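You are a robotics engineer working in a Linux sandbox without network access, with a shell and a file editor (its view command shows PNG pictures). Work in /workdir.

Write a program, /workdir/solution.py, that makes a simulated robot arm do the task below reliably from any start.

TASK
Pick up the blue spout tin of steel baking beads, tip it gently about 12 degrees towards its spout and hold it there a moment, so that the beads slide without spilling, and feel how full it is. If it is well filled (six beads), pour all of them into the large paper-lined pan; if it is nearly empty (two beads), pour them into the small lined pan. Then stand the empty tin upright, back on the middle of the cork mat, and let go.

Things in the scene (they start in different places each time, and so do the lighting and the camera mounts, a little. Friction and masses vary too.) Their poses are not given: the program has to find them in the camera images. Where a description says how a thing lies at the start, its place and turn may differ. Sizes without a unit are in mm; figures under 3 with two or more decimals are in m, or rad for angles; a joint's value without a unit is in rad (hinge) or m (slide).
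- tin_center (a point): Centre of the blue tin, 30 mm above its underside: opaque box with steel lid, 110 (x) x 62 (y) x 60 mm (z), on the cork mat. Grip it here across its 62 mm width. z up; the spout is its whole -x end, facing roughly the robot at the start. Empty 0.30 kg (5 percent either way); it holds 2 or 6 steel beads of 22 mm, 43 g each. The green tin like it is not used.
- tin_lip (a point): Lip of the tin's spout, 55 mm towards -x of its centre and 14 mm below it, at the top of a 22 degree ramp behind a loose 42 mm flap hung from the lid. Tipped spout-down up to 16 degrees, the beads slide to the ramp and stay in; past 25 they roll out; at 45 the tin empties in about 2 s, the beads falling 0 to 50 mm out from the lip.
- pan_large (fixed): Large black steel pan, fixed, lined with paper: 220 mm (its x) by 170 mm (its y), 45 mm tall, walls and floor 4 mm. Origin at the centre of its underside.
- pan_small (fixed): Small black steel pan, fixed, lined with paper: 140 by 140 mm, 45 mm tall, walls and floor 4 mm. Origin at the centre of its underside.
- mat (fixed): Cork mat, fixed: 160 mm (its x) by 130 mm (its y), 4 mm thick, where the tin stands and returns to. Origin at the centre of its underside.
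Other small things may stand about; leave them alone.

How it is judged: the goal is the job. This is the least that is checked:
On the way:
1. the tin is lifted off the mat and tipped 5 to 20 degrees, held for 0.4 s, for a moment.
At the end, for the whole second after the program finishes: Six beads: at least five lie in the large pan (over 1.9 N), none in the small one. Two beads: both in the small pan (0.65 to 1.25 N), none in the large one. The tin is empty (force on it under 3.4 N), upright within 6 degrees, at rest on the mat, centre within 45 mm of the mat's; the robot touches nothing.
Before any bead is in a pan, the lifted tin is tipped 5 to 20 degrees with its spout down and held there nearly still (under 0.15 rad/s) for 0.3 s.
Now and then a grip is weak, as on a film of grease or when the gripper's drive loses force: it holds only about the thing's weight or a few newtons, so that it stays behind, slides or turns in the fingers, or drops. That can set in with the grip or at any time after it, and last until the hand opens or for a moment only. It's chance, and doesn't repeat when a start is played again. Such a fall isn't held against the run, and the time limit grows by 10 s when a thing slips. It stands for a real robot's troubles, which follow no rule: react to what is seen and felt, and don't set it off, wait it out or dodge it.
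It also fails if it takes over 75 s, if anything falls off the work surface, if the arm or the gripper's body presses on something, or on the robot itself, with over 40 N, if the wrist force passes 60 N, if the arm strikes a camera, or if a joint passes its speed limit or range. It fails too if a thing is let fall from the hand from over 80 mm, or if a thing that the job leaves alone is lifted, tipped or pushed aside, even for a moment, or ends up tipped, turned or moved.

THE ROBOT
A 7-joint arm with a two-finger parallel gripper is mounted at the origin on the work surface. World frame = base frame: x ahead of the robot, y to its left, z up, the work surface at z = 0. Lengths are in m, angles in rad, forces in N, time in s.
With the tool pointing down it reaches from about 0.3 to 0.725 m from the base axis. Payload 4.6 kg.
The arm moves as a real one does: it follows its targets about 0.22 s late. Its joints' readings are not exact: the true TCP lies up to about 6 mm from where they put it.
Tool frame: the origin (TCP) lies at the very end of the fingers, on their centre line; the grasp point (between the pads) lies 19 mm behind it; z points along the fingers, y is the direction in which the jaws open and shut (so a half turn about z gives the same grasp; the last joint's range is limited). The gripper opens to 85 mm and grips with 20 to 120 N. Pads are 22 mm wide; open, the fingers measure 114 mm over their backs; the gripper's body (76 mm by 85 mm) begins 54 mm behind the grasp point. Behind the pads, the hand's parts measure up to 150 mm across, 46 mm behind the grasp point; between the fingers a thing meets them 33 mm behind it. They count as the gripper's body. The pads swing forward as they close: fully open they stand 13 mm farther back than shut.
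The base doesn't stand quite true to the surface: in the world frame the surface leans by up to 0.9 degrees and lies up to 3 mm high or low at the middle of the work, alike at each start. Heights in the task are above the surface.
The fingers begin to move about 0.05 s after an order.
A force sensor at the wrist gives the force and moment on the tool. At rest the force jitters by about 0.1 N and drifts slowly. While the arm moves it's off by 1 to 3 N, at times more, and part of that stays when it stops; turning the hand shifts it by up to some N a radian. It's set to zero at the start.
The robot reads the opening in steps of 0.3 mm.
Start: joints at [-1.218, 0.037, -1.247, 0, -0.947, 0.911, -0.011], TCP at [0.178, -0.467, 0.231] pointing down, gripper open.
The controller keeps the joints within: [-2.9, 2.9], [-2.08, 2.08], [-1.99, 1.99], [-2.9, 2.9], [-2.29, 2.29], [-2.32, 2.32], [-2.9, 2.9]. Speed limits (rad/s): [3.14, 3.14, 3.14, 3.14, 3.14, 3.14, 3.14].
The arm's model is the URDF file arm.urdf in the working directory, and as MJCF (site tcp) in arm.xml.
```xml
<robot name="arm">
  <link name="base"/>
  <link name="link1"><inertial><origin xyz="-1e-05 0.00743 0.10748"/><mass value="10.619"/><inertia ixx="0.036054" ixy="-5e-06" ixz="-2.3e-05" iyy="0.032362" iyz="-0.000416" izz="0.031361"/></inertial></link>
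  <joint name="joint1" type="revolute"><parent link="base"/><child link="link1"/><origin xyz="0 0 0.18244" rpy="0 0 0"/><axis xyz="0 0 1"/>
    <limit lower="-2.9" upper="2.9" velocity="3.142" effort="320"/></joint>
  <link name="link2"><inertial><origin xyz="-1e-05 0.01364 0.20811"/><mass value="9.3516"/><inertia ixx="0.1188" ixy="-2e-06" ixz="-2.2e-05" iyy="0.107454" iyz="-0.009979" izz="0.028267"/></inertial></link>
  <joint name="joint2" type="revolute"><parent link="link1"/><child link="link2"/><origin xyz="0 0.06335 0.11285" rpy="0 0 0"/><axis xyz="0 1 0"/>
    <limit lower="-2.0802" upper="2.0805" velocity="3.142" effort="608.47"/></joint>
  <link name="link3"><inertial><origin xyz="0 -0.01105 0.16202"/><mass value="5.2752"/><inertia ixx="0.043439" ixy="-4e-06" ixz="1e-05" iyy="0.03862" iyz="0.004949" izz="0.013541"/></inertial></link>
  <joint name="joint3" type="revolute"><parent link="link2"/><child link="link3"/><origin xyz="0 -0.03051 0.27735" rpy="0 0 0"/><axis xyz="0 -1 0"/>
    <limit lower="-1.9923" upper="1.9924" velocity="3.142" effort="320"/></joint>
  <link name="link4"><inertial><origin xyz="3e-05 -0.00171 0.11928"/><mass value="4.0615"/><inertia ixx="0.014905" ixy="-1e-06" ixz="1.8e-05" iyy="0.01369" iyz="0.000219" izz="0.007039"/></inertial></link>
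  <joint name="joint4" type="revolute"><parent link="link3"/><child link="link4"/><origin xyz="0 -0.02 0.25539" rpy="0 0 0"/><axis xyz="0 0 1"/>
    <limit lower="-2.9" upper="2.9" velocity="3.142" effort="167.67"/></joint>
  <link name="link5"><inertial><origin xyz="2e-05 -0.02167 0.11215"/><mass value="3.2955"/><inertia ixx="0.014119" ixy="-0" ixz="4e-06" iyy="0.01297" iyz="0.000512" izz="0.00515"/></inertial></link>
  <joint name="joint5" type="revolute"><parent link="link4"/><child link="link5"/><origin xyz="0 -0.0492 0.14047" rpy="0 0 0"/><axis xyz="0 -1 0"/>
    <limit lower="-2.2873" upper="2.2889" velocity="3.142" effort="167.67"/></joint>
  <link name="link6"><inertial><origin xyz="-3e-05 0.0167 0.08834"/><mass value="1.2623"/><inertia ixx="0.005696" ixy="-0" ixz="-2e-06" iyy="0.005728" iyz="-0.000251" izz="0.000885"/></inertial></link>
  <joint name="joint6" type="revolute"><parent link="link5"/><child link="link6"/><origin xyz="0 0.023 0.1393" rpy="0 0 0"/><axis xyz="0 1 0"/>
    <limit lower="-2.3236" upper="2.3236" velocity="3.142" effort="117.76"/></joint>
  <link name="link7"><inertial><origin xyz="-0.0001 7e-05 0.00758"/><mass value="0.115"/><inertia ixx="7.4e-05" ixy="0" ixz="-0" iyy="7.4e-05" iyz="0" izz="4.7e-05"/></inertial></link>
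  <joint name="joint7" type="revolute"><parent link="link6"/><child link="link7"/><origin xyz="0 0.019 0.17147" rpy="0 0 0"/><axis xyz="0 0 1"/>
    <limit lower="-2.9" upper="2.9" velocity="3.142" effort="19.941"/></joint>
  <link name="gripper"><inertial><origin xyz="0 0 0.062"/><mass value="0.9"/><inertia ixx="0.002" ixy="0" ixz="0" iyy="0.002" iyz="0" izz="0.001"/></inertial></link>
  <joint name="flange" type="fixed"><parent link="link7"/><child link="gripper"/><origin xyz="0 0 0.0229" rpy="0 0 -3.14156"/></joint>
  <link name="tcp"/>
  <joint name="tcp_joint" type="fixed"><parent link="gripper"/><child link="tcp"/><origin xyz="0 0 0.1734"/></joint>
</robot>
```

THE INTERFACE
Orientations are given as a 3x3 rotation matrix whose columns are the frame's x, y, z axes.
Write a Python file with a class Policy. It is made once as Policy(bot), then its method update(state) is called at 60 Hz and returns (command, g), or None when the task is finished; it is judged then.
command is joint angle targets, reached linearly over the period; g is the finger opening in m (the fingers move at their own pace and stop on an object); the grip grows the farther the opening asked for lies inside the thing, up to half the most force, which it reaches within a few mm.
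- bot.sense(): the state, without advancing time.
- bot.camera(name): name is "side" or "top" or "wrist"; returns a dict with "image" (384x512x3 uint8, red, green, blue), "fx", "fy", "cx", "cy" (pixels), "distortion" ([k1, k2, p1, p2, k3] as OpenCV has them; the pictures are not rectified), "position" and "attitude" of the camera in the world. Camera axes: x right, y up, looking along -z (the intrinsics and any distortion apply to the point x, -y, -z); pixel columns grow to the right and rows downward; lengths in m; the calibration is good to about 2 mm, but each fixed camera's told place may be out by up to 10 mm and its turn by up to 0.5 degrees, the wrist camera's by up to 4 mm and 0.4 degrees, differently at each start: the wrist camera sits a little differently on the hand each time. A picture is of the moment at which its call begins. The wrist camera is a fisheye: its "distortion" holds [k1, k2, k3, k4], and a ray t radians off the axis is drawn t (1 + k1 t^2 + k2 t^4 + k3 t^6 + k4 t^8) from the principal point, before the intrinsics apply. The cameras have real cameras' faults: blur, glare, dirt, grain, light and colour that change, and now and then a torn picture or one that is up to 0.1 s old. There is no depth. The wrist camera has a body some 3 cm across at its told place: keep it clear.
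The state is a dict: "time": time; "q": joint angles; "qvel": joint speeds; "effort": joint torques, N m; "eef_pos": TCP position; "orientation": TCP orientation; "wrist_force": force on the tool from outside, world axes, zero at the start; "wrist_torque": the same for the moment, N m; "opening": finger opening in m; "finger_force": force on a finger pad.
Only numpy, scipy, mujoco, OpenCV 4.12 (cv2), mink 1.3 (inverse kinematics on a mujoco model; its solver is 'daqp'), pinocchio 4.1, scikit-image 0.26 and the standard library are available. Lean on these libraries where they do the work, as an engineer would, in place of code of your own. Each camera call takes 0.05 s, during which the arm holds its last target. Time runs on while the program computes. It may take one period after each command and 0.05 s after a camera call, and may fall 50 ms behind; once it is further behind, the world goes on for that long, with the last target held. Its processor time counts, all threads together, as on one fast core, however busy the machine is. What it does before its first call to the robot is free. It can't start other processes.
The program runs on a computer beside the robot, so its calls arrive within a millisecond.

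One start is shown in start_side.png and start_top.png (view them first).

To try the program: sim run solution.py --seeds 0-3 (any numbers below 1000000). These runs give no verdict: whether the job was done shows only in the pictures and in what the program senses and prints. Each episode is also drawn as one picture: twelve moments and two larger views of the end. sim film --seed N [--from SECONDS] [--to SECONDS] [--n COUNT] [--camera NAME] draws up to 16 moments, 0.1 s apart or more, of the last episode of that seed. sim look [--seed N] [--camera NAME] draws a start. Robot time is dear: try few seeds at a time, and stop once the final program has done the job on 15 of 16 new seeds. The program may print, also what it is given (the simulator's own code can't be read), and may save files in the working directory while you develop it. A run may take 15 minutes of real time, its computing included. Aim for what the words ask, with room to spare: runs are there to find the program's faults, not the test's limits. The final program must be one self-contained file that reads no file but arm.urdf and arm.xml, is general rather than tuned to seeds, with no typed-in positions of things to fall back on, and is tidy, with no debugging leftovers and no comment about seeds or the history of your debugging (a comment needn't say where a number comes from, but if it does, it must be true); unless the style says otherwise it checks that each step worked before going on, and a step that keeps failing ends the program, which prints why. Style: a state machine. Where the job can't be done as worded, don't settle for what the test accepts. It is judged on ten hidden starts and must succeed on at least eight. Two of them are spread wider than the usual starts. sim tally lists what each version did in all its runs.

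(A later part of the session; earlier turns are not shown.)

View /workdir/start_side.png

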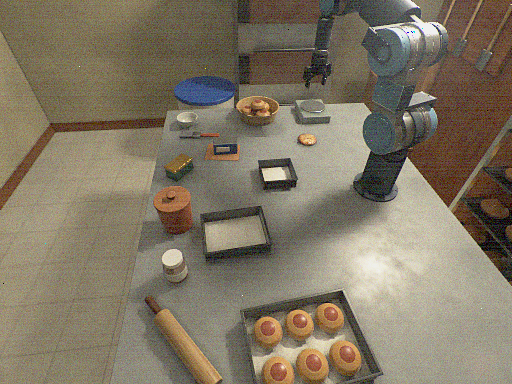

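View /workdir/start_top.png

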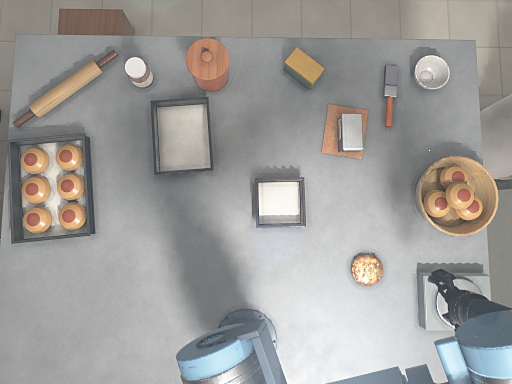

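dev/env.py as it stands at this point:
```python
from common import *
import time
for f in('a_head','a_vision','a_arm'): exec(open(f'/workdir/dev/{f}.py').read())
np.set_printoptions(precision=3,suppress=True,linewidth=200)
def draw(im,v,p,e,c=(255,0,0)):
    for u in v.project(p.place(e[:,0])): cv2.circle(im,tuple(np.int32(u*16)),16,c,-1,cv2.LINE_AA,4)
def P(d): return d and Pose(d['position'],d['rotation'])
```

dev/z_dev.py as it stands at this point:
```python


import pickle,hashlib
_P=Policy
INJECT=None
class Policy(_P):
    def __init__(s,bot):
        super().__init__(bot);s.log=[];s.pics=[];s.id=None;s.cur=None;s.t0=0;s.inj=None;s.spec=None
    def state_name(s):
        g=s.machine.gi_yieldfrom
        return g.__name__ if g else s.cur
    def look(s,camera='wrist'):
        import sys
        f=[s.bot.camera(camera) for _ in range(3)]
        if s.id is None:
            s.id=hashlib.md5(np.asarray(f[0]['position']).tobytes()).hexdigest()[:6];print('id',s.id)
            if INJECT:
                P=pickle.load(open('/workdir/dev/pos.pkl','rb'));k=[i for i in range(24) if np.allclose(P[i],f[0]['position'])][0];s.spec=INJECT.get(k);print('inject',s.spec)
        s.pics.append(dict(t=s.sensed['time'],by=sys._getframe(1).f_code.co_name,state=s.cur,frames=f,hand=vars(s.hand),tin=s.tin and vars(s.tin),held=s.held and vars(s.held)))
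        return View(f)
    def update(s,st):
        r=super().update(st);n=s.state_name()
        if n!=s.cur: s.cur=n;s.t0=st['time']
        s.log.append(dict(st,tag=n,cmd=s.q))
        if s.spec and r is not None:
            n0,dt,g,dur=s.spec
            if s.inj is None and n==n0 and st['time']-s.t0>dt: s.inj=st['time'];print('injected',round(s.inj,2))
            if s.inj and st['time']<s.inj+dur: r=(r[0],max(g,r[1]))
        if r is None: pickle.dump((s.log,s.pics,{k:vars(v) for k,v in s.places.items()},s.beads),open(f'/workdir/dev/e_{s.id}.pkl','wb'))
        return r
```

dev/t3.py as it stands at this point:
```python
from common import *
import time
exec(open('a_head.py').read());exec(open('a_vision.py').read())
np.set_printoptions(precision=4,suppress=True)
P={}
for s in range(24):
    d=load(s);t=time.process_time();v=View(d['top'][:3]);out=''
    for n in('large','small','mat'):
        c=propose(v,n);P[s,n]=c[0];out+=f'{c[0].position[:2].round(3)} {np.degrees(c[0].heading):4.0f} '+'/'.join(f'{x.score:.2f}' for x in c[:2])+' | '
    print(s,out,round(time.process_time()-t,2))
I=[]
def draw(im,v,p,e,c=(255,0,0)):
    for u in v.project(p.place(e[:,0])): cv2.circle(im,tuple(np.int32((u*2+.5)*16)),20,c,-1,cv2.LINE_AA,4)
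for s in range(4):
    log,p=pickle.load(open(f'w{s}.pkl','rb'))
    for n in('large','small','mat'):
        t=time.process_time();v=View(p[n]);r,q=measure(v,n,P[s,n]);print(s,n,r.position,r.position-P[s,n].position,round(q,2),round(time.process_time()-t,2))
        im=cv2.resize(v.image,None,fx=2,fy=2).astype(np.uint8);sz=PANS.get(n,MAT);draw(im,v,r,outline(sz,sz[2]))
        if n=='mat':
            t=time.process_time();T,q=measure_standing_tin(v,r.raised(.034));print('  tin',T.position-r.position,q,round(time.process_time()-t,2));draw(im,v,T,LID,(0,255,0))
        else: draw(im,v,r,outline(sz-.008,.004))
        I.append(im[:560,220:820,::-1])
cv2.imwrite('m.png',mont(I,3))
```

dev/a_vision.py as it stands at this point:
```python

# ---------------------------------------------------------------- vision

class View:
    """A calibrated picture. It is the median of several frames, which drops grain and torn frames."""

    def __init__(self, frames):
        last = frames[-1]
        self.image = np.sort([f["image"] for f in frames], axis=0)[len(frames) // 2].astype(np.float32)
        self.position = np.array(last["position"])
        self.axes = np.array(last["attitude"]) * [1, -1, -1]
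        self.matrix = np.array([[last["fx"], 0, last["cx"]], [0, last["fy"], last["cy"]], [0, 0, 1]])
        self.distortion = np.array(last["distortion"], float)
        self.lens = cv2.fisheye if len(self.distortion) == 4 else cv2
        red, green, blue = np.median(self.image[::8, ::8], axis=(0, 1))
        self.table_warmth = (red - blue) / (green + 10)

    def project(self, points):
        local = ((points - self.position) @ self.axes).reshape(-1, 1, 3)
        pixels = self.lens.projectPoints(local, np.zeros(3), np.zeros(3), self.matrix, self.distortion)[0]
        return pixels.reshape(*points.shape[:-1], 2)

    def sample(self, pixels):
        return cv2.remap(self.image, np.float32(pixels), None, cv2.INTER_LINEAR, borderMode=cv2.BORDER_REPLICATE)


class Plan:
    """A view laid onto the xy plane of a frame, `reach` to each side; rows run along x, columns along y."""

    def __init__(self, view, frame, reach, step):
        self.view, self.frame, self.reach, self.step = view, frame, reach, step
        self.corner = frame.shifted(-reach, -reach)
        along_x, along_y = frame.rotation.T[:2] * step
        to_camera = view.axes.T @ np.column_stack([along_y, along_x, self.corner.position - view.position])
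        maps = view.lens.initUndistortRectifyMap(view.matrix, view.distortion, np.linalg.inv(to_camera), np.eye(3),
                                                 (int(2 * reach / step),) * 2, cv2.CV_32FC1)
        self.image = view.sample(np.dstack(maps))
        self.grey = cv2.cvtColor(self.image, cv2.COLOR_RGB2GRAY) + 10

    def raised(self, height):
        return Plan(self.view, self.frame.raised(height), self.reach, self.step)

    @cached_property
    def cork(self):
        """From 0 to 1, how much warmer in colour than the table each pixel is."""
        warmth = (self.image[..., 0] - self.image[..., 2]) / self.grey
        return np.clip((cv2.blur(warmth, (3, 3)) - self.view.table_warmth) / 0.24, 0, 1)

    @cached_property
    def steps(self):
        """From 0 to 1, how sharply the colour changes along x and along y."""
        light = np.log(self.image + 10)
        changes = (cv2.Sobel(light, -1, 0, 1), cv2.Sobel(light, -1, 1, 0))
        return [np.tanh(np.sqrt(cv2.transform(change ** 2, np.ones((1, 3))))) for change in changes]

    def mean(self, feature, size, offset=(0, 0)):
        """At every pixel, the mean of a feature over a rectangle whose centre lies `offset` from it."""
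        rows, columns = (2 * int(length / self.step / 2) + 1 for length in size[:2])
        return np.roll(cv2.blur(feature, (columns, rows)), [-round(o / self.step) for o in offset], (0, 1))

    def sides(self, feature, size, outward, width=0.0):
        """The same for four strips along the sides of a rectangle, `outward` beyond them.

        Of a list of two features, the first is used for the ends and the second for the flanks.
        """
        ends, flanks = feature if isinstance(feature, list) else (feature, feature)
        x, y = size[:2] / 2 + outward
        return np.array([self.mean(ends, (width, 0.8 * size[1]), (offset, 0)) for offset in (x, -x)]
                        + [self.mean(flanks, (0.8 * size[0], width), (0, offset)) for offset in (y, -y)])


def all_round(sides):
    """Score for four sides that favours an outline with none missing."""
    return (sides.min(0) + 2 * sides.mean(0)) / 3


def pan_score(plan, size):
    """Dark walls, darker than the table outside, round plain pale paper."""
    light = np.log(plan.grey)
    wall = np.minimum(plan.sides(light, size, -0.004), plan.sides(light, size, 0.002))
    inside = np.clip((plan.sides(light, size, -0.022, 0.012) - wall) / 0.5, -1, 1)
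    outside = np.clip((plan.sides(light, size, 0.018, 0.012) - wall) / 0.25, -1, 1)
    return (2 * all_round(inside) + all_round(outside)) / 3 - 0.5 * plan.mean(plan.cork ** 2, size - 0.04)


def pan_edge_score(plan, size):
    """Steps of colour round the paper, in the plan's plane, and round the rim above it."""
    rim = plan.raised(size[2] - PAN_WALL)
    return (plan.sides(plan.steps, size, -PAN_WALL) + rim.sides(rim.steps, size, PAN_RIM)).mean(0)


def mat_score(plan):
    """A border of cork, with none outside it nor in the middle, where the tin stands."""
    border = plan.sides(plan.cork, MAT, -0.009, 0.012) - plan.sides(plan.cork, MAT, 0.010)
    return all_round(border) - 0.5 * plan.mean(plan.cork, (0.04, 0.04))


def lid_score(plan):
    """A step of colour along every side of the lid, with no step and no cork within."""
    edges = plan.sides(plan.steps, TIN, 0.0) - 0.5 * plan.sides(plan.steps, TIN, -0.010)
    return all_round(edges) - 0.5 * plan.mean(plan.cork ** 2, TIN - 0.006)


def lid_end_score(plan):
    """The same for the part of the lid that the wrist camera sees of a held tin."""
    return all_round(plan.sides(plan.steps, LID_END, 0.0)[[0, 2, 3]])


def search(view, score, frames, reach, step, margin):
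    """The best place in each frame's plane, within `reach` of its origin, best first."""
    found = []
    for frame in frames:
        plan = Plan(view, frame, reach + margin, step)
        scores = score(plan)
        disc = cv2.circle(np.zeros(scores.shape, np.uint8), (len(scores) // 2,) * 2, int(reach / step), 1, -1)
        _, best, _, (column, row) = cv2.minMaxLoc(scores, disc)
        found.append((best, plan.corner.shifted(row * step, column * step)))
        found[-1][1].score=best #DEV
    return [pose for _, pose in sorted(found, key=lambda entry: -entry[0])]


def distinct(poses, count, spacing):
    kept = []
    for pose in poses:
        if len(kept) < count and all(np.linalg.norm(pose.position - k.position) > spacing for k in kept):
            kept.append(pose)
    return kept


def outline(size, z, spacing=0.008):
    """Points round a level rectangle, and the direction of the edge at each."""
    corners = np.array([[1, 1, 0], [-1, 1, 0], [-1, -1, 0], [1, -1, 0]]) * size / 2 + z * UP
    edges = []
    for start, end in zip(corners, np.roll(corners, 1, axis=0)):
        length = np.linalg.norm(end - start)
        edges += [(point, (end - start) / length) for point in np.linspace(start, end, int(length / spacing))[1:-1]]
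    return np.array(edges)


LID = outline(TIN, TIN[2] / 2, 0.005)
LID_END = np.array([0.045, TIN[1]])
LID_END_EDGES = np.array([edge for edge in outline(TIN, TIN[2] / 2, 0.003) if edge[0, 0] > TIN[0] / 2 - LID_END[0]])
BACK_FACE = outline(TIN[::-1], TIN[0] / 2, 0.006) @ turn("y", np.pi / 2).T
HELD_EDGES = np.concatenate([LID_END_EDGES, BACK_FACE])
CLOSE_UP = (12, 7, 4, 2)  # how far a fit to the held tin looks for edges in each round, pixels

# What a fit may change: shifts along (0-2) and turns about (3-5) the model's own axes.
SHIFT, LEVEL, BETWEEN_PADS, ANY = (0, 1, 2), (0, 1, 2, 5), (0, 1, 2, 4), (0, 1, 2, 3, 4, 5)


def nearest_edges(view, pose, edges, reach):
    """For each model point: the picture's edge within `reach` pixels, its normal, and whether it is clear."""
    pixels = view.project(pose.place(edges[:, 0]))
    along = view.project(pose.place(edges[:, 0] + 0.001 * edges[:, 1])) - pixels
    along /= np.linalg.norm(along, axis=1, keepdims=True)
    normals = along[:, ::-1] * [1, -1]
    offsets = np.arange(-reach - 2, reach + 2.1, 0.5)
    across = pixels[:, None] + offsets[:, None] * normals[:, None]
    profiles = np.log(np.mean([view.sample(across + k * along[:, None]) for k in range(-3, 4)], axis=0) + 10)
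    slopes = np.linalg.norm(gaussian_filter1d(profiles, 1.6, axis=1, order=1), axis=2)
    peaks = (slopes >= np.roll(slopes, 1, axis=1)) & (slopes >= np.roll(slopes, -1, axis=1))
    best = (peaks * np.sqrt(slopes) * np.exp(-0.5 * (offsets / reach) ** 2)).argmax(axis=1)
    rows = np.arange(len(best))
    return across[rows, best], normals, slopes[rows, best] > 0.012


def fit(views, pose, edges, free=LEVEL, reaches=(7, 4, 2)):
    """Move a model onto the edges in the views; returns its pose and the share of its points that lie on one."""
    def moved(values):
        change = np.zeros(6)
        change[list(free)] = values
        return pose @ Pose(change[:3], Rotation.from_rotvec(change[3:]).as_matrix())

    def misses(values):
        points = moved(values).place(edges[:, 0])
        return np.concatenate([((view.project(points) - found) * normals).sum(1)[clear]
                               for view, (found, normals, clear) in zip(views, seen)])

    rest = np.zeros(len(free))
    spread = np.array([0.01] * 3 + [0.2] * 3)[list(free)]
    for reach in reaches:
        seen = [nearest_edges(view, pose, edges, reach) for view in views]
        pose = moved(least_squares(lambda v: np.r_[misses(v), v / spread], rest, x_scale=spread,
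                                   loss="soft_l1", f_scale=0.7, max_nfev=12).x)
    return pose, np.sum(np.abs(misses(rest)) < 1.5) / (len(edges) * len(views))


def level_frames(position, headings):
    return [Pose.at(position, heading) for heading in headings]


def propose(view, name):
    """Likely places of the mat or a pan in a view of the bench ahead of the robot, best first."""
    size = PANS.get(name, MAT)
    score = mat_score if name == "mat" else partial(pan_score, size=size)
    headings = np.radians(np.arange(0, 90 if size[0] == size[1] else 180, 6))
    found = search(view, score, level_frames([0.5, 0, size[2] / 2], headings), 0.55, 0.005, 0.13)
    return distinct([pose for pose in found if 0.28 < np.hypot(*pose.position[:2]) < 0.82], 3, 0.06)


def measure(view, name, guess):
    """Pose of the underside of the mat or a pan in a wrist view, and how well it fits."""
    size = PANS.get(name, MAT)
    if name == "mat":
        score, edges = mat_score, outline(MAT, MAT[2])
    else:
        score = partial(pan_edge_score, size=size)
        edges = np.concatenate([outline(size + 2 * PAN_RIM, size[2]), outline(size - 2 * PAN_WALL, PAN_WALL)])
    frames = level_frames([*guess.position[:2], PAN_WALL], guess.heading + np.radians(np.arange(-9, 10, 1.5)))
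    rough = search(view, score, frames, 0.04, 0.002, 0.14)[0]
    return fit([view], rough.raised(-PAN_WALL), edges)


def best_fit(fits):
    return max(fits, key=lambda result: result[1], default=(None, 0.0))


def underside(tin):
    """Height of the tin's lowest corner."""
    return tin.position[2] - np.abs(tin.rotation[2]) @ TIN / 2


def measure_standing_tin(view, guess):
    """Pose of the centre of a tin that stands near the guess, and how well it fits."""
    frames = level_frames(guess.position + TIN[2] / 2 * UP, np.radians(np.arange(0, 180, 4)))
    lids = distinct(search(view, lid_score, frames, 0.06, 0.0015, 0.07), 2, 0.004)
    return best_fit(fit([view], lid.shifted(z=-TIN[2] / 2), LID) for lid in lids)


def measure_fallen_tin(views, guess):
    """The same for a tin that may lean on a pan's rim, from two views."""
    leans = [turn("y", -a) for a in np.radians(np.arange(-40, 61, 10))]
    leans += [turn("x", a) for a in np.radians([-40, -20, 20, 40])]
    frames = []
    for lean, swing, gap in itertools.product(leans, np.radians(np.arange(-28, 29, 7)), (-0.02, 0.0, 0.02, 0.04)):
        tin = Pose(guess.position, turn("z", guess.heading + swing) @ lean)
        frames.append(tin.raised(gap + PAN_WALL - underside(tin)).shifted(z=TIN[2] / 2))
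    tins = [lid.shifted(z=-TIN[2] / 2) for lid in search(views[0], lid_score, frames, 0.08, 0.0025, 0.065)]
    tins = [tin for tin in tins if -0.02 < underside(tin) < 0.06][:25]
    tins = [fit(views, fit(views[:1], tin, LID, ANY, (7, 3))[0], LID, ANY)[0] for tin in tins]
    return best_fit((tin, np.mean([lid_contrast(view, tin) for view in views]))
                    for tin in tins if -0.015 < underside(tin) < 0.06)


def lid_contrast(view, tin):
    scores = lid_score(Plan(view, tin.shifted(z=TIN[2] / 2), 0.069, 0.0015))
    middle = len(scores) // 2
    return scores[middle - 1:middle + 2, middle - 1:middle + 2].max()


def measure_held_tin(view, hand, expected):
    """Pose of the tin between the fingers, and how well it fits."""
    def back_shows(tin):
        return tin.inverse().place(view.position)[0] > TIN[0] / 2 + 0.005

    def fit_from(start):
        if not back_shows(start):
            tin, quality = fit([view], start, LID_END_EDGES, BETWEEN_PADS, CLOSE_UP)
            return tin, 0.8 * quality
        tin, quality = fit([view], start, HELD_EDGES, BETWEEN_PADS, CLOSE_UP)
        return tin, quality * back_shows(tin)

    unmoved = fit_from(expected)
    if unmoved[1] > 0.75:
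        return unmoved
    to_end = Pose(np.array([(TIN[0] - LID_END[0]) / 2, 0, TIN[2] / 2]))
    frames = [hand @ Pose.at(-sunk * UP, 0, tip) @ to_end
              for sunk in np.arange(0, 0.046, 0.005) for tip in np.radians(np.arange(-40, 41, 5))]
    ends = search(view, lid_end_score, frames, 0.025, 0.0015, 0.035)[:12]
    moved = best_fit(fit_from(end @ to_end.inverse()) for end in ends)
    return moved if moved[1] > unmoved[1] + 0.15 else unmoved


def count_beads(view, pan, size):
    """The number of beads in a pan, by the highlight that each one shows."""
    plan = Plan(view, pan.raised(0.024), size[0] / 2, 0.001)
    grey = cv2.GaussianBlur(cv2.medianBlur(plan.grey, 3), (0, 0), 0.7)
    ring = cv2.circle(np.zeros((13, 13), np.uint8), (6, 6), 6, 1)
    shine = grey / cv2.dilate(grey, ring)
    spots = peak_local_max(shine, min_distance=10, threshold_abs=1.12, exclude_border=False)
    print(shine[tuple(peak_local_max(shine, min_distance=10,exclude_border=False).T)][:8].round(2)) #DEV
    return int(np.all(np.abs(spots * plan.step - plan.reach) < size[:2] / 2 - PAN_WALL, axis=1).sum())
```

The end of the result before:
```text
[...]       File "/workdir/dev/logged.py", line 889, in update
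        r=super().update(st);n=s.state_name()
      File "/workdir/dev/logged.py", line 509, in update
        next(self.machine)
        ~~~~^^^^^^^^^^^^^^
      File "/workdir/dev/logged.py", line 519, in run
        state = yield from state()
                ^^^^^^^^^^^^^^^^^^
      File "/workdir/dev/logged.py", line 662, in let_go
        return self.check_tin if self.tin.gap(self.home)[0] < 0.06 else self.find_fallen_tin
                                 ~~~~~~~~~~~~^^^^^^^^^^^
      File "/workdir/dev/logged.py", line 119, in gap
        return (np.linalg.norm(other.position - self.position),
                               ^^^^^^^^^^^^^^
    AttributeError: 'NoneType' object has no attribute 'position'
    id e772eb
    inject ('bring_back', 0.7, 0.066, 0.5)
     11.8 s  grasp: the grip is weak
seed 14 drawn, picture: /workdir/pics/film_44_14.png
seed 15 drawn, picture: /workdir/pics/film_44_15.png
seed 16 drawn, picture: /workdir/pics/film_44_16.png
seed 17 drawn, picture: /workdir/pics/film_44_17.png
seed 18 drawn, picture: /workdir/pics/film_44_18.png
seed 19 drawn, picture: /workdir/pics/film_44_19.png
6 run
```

```bash
cd /workdir/dev; sed -i "s/        if r is None: pickle.dump/        if r is None or 74.3<st['time']<74.7 and not hasattr(s,'dumped') and not setattr(s,'dumped',1): pickle.dump/" z_dev.py
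cat > show.py <<'E'
from env import *
import sys
I=[]
for s in map(int,sys.argv[1].split(',')):
  log,pics,pl,b=ep(s)
  print(s,[(round(l['time'],1),l['tag']) for k,l in zip(log,log[1:]) if k['tag']!=l['tag']])
  for p,nx in zip(pics,pics[1:]+pics[-1:]):
    if not float(sys.argv[2])<p['t']<float(sys.argv[3]): continue
    v=View(p['frames']);im=v.image.astype(np.uint8);x=''
    if p['held']:
        h=P(nx['held'] or p['held']);draw(im,v,P(p['hand'])@h,HELD_EDGES);x=f"{(h.position*1e3).round(0)} {np.degrees(h.tip):.0f}"
    elif nx['tin']: draw(im,v,P(nx['tin']),LID);x=f"{(P(nx['tin']).position*1e3).round(0)} {np.degrees(P(nx['tin']).lean):.0f}"
    cv2.putText(im,f"{s} {p['t']:.1f} {p['state']} {x}",(5,20),0,.6,(255,255,0),2);I.append(cv2.resize(im[...,::-1],(448,336)))
cv2.imwrite('m.png',mont(I,4))
E
python show.py 9 10 40; mv m.png m2.png;python show.py 17 10 52;
```

View /workdir/dev/m.png

View /workdir/dev/m2.png

View /workdir/pics/film_44_15.png

```text
9 [(0.5, 'find_pans'), (4.0, 'find_tin'), (6.0, 'aim'), (7.2, 'grasp'), (11.2, 'lift'), (13.3, 'feel'), (16.9, 'carry'), (21.4, 'pour'), (30.4, 'bring_back'), (32.8, 'set_down'), (36.2, 'let_go'), (37.4, 'check_tin'), (38.4, 'check_pan')]
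17 [(0.4, 'find_pans'), (3.7, 'find_tin'), (5.3, 'aim'), (6.6, 'grasp'), (10.9, 'lift'), (13.0, 'feel'), (16.6, 'carry'), (21.1, 'pour'), (22.9, 'recover'), (23.5, 'let_go'), (24.7, 'find_fallen_tin'), (26.8, 'aim'), (29.0, 'grasp'), (33.3, 'lift'), (35.8, 'recover'), (36.4, 'bring_back'), (40.7, 'set_down'), (48.3, 'recover'), (49.0, 'set_down'), (56.6, 'recover'), (57.3, 'set_down'), (64.9, 'recover'), (65.5, 'set_down')]
```

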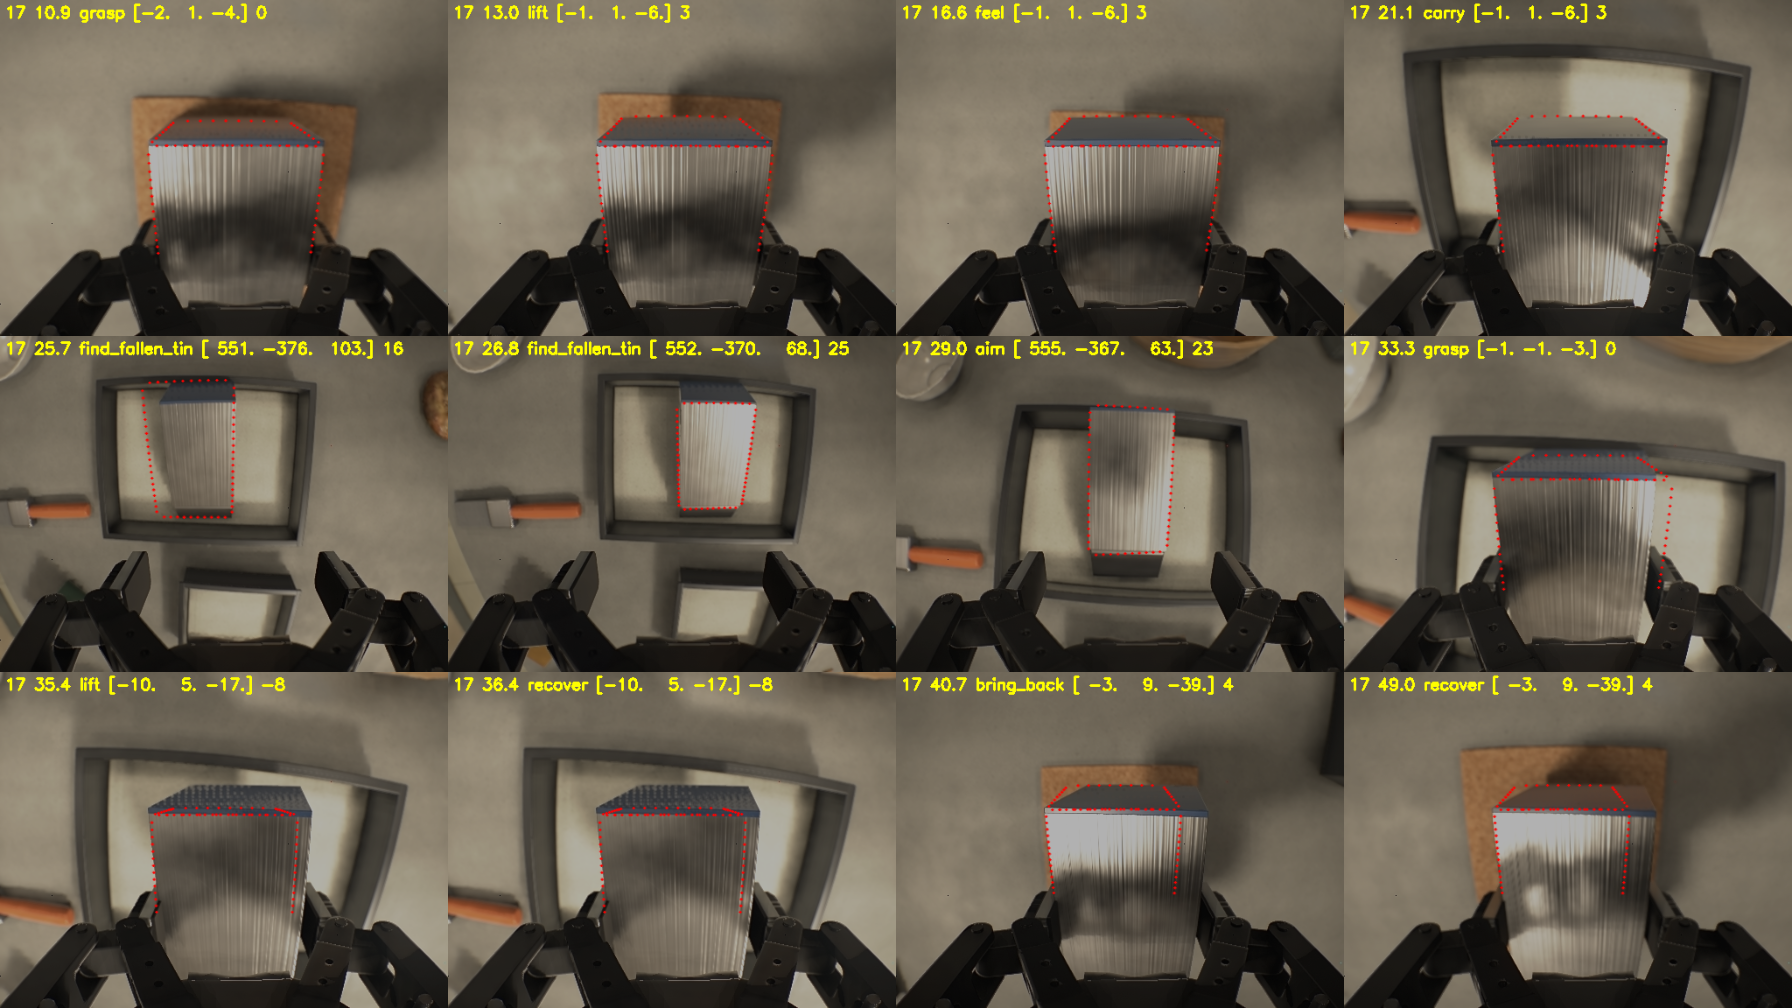

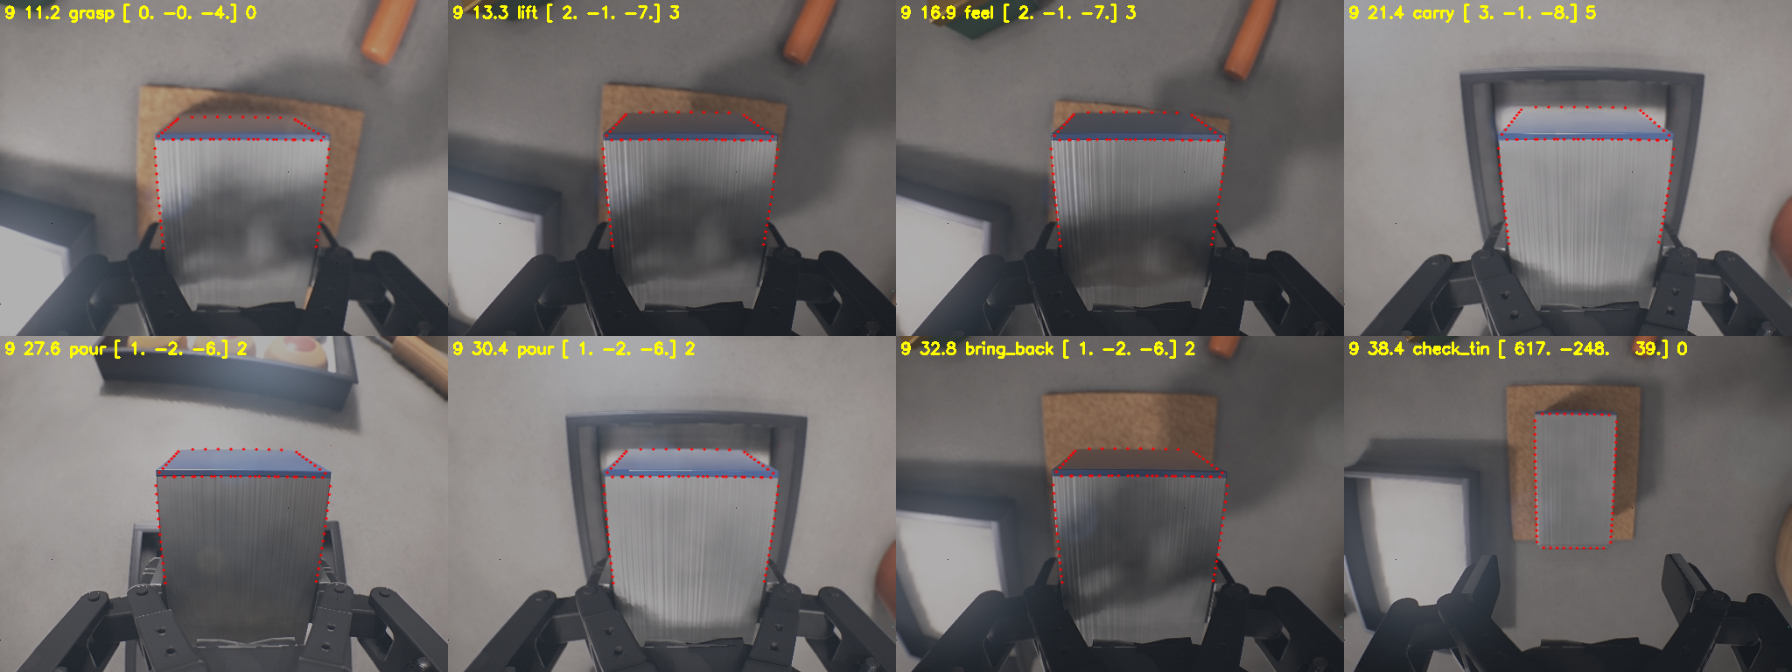

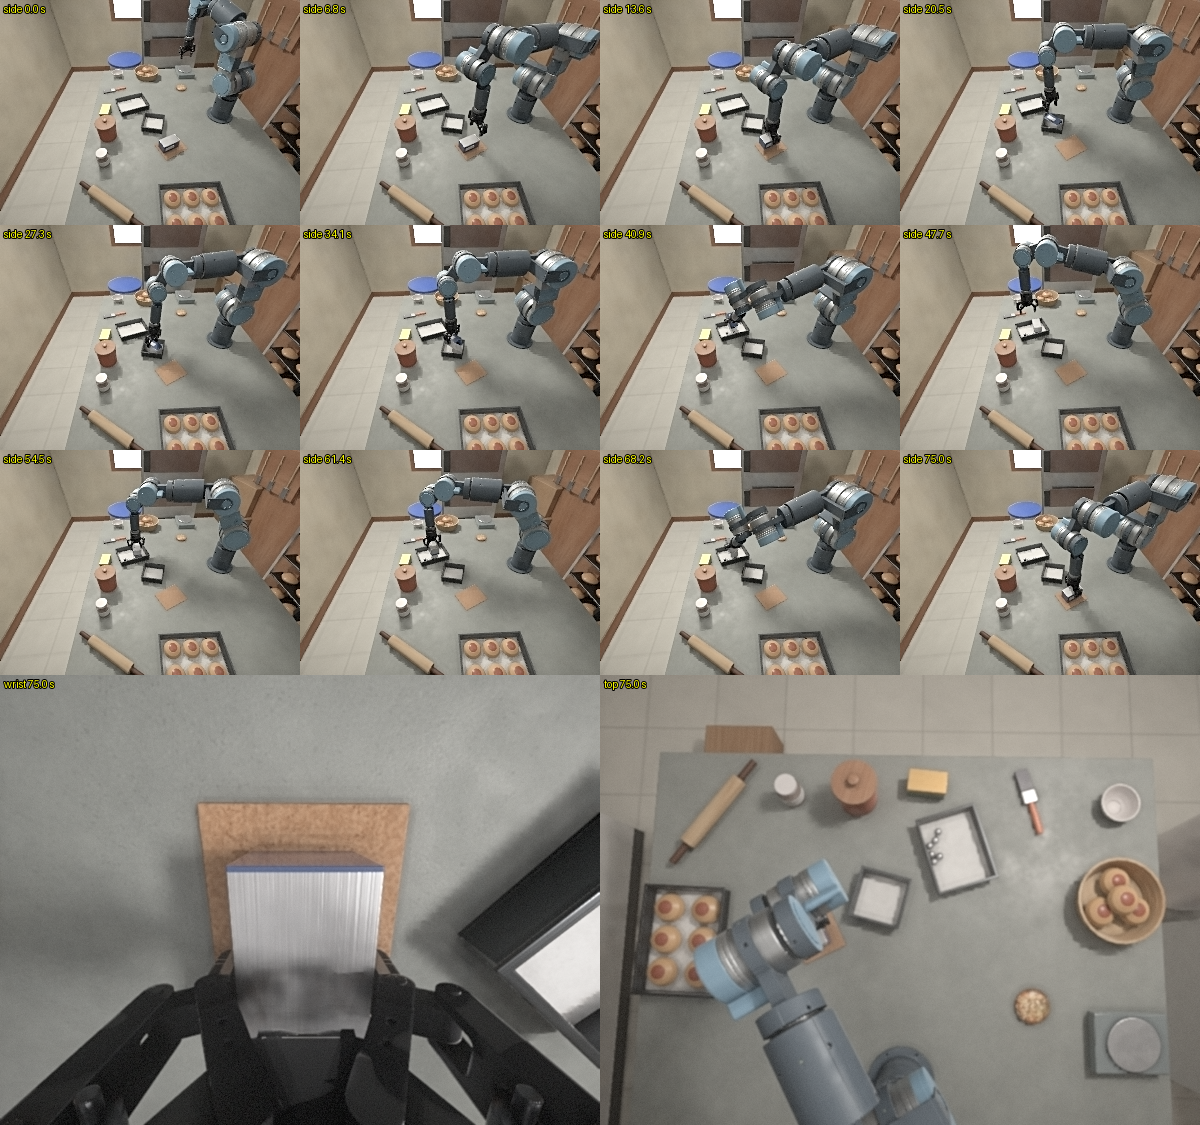

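```bash
cd /workdir/dev; python - <<'E'
s=open('a_vision.py').read()
a=s.index("def lid_end_score");b=s.index("def search(");s=s[:a]+s[b:]
a=s.index("LID_END = ");b=s.index("# What a fit");s=s[:a]+"\n"+s[b:]
s=s.replace("SHIFT, LEVEL, BETWEEN_PADS, ANY = (0, 1, 2), (0, 1, 2, 5), (0, 1, 2, 4), (0, 1, 2, 3, 4, 5)","LEVEL, TIPPED, ANY = (0, 1, 2, 5), (0, 1, 2, 4), (0, 1, 2, 3, 4, 5)")
a=s.index("def measure_held_tin");b=s.index("def count_beads")
s=s[:a]+'''def refit_tin(views, tin):
    """Fit the lid again, taking a tin that is nearly level, or nearly square on an edge, to be just so."""
    if tin.lean < np.radians(6):
        return fit(views[-1:], Pose.at(tin.position, tin.heading), LID)
    tin, quality = fit(views, tin, LID, ANY)
    if abs(tin.rotation[2, 1]) < np.sin(np.radians(8)):
        return fit(views, Pose.at(tin.position, tin.heading, tin.tip), LID, TIPPED)[0], quality
    return tin, quality


def slipped_pose(view, hand, held):
    """The tin's pose in the hand if it clearly is no longer `held`, otherwise None.

    Between the pads it can only slide and turn in their plane. Every such pose is scored by the
    contrast along the edges that the wrist camera sees: those of the lid's back part and of the back face.
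    """
    plan = Plan(view, hand.shifted(x=0.04, z=0.025), 0.07, 0.0004)
    light = np.log(plan.image + 10)
    ends, flanks = (np.tanh(1.5 * np.linalg.norm(cv2.Sobel(cv2.GaussianBlur(light, (0, 0), sx, None, sy), -1, *order), axis=2))
                    for sx, sy, order in ((4, 1.5, (0, 1)), (2, 3, (1, 0))))
    eye = plan.corner.inverse().place(view.position)
    origin = plan.corner.inverse().place(hand.position)
    x, y, z, tip = np.meshgrid(np.arange(-0.03, 0.03, 0.001), np.arange(-0.004, 0.0041, 0.001),
                               np.arange(-0.046, 0.005, 0.002), np.radians(np.arange(-39, 40, 3)), indexing="ij", sparse=True)

    def contrast(feature, points):
        total = 0
        for px, py, pz in points * TIN / 2:
            scale = eye[2] / (eye[2] - origin[2] - z - px * np.sin(tip) - pz * np.cos(tip))
            row = eye[0] + scale * (origin[0] + x + px * np.cos(tip) - pz * np.sin(tip) - eye[0])
            column = eye[1] + scale * (origin[1] + y + py - eye[1])
            total = total + feature[tuple(np.clip(np.rint(v / plan.step).astype(int), 0, len(feature) - 1) for v in (row, column))]
        return total / len(points)

    lid = [contrast(flanks, np.linspace([0.3, side, 1], [0.95, side, 1], 5)) for side in (1, -1)]
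    lid.append(contrast(ends, np.linspace([1, -0.85, 1], [1, 0.85, 1], 5)))
    back = [contrast(np.maximum(ends, flanks), np.linspace([1, side, -0.7], [1, side, 0.5], 3)) for side in (1, -1)]
    back.append(contrast(ends, np.linspace([1, -0.85, -1], [1, 0.85, -1], 5)))
    eye_beyond_back = (eye[0] - origin[0] - x) * np.cos(tip) + (eye[2] - origin[2] - z) * np.sin(tip) - TIN[0] / 2
    scores = all_round(np.array(lid)) + 0.6 * np.clip(eye_beyond_back / 0.008 - 0.6, 0, 1) * (np.mean(back, axis=0) - 0.15)
    near = (np.hypot(x - held.position[0], z - held.position[2]) < 0.009) & (abs(tip - held.tip) < np.radians(6.5))
    i, _, j, k = np.unravel_index(scores.argmax(), scores.shape)
    global DBG;DBG=(x.flat[i],y.flat[_],z.flat[j],tip.flat[k],scores.max(),(scores*near).max()) #DEV
    if (scores * near).max() > 0.85 * scores.max():
        return None
    return Pose.at([x.flat[i], 0, z.flat[j]], 0, tip.flat[k])


'''+s[b:]
s=s.replace("np.zeros((13, 13), np.uint8), (6, 6), 6, 1)","np.zeros((9, 9), np.uint8), (4, 4), 4, 1)")
open('a_vision.py','w').write(s)
E
cat > t5.py <<'E'
from env import *
import sys
for s in eval(sys.argv[1]):
    log,pics,pl,b=ep(s);out=''
    if pics[-1]['state']=='check_pan': n=PAN_FOR[b];print(s,b,count_beads(View(pics[-1]['frames']),P(pl[n]),PANS[n]))
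    for p in pics:
        if p['held']:
            t=time.process_time();slipped_pose(View(p['frames']),P(p['hand']),Pose(-.007*UP));t=time.process_time()-t
            import env;d=env.DBG;out+=f"| {d[0]*1e3:.0f} {d[1]*1e3:.0f} {d[2]*1e3:.0f} {np.degrees(d[3]):.0f}d {d[4]:.2f} {d[5]/d[4]:.2f} "
            r=[]
            for w in(Pose.at([0,0,-.025],0),Pose.at([.016,0,-.007],0),Pose.at([0,0,-.007],0,.2),Pose.at([0,0,-.007],0,-.2)):
                r.append('x' if slipped_pose(View(p['frames']),P(p['hand']),w) else '.')
            out+=''.join(r)
    print(s,out,round(t,2))
E
python t5.py "[8,9,10,11,12,13,14,16,17,18]"
```

```text
[1.27 1.22 1.02 1.02 1.01 1.01 1.01 1.01]
8 2 2
8 | 2 1 -8 3d 1.00 1.00 xx..| 2 1 -8 3d 0.98 1.00 xxx.| 2 1 -8 3d 0.90 1.00 xxx.| 2 1 -8 3d 1.11 1.00 xxx.| -4 1 -4 -6d 0.76 1.00 xxx.| 2 1 -8 3d 1.10 1.00 xx..| 3 1 -4 0d 0.92 1.00 xxx. 0.07
[1.12 1.1  1.05 1.02 1.01 1.01 1.01 1.01]
9 2 0
9 | 1 -1 -8 3d 0.88 1.00 xx..| -4 -1 0 -6d 0.93 1.00 xxx.| 1 -1 -6 3d 0.94 1.00 xx..| 4 -1 -8 6d 1.21 1.00 xx..| -5 -2 -2 -6d 0.96 1.00 xxx.| 1 -2 -8 3d 1.27 1.00 xxxx| 1 -1 -8 3d 0.89 1.00 xxx. 0.07
[1.33 1.18 1.01 1.01 1.01 1.01 1.01 1.01]
10 2 2
10 | 2 2 -2 0d 1.04 1.00 xx..| 2 2 -4 3d 0.98 1.00 xxx.| 2 2 -4 3d 1.17 1.00 xxxx| 15 2 -6 15d 1.05 0.92 xxx.| -2 2 4 -6d 0.86 0.95 xxx.| 15 2 -6 15d 1.07 0.91 xxxx| 2 2 -2 0d 1.08 1.00 xxxx 0.06
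[1.19 1.11 1.1  1.1  1.1  1.09 1.08 1.02]
11 6 1
11 | 1 -1 0 0d 1.15 1.00 xx.x| 0 0 -4 0d 1.11 1.00 xxxx| 0 0 -6 0d 1.20 1.00 xxxx| 0 0 -6 0d 1.18 1.00 xxxx| 0 -1 0 0d 0.91 1.00 xx.x| 0 0 -6 0d 1.14 1.00 xxxx| 0 -1 -4 0d 1.04 1.00 xxxx 0.06
[1.3  1.26 1.25 1.24 1.23 1.2  1.02 1.02]
12 6 6
12 | 2 0 -8 3d 1.22 1.00 xx..| 2 0 -8 3d 1.20 1.00 xxx.| 2 0 -8 3d 1.09 1.00 xxxx| 3 0 -6 0d 1.20 1.00 xxx.| 2 0 -8 0d 1.09 1.00 xxx.| 3 0 -6 0d 1.21 1.00 xxx.| 2 0 -8 3d 1.15 1.00 xxx. 0.06
[1.12 1.07 1.04 1.02 1.02 1.02 1.01 1.01]
13 2 1
13 | 2 -2 -6 3d 1.12 1.00 xx..| 1 -2 -8 3d 1.11 1.00 xx..| 1 -2 -8 3d 1.11 1.00 xxx.| 1 -2 -8 3d 1.24 1.00 x...| 2 -2 -6 3d 1.32 1.00 xx.x| 1 -2 -8 3d 1.25 1.00 x...| 1 -1 -10 3d 1.03 1.00 xx.. 0.06
[1.11 1.06 1.03 1.03 1.02 1.01 1.01 1.01]
14 2 0
14 | 2 0 -6 3d 0.91 1.00 xxxx| 2 -1 -6 3d 0.86 1.00 xxxx| 2 -1 -6 3d 0.89 1.00 xxxx| 2 -1 -6 3d 0.87 1.00 xxxx| 2 -1 -6 3d 0.93 1.00 xxxx| 12 4 4 12d 1.08 0.83 x.xx| 3 -1 -4 0d 0.82 1.00 xxxx| 12 4 4 12d 1.11 0.80 x.xx| 2 -1 -6 3d 0.81 1.00 xxxx 0.05
[1.42 1.15 1.03 1.03 1.02 1.02 1.02 1.01]
16 2 2
16 | 3 1 -6 0d 0.97 1.00 xxx.| 3 1 -6 0d 0.94 1.00 xxx.| 2 1 -8 3d 1.05 1.00 xxx.| 13 4 -2 12d 1.05 0.94 x...| 2 1 -8 3d 0.91 1.00 xx..| 3 1 -6 0d 1.11 1.00 xx..| -1 1 -4 -3d 1.02 1.00 x...| 2 1 -6 3d 1.05 1.00 xx.x| -1 1 -4 -3d 1.06 1.00 x.x.| 3 1 -6 0d 0.88 1.00 xxx. 0.06
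17 | 0 1 -6 3d 1.09 1.00 xx.x| 0 1 -4 0d 1.01 1.00 xxxx| 0 1 -4 0d 1.12 1.00 xx.x| 1 1 -4 0d 1.10 1.00 xxx.| 3 2 -18 9d 0.96 1.00 .x..| -1 3 -14 3d 1.17 1.00 .xxx| -1 3 -14 3d 1.16 1.00 .xx.| -17 1 -22 12d 1.03 0.97 .x..| -6 3 -8 -6d 1.03 1.00 .x..| -7 3 -10 -6d 1.03 1.00 .x..| -6 3 -8 -6d 1.02 1.00 .x.. 0.06
[1.32 1.26 1.03 1.03 1.02 1.02 1.01 1.01]
18 2 2
18 | 1 -1 -6 0d 0.85 1.00 xx..| 2 -1 -10 3d 0.77 1.00 xxx.| 2 -1 -10 3d 0.88 1.00 xxx.| 3 0 -6 0d 0.98 1.00 x.x.| 1 0 -8 3d 0.94 1.00 xxx.| 2 0 -8 3d 1.01 1.00 xxxx| 2 0 -8 3d 0.97 1.00 x...| 2 -1 -6 0d 0.65 1.00 .xx.| 2 0 -8 3d 0.97 1.00 x.x.| 1 -1 -8 3d 0.78 1.00 .xx. 0.06
```

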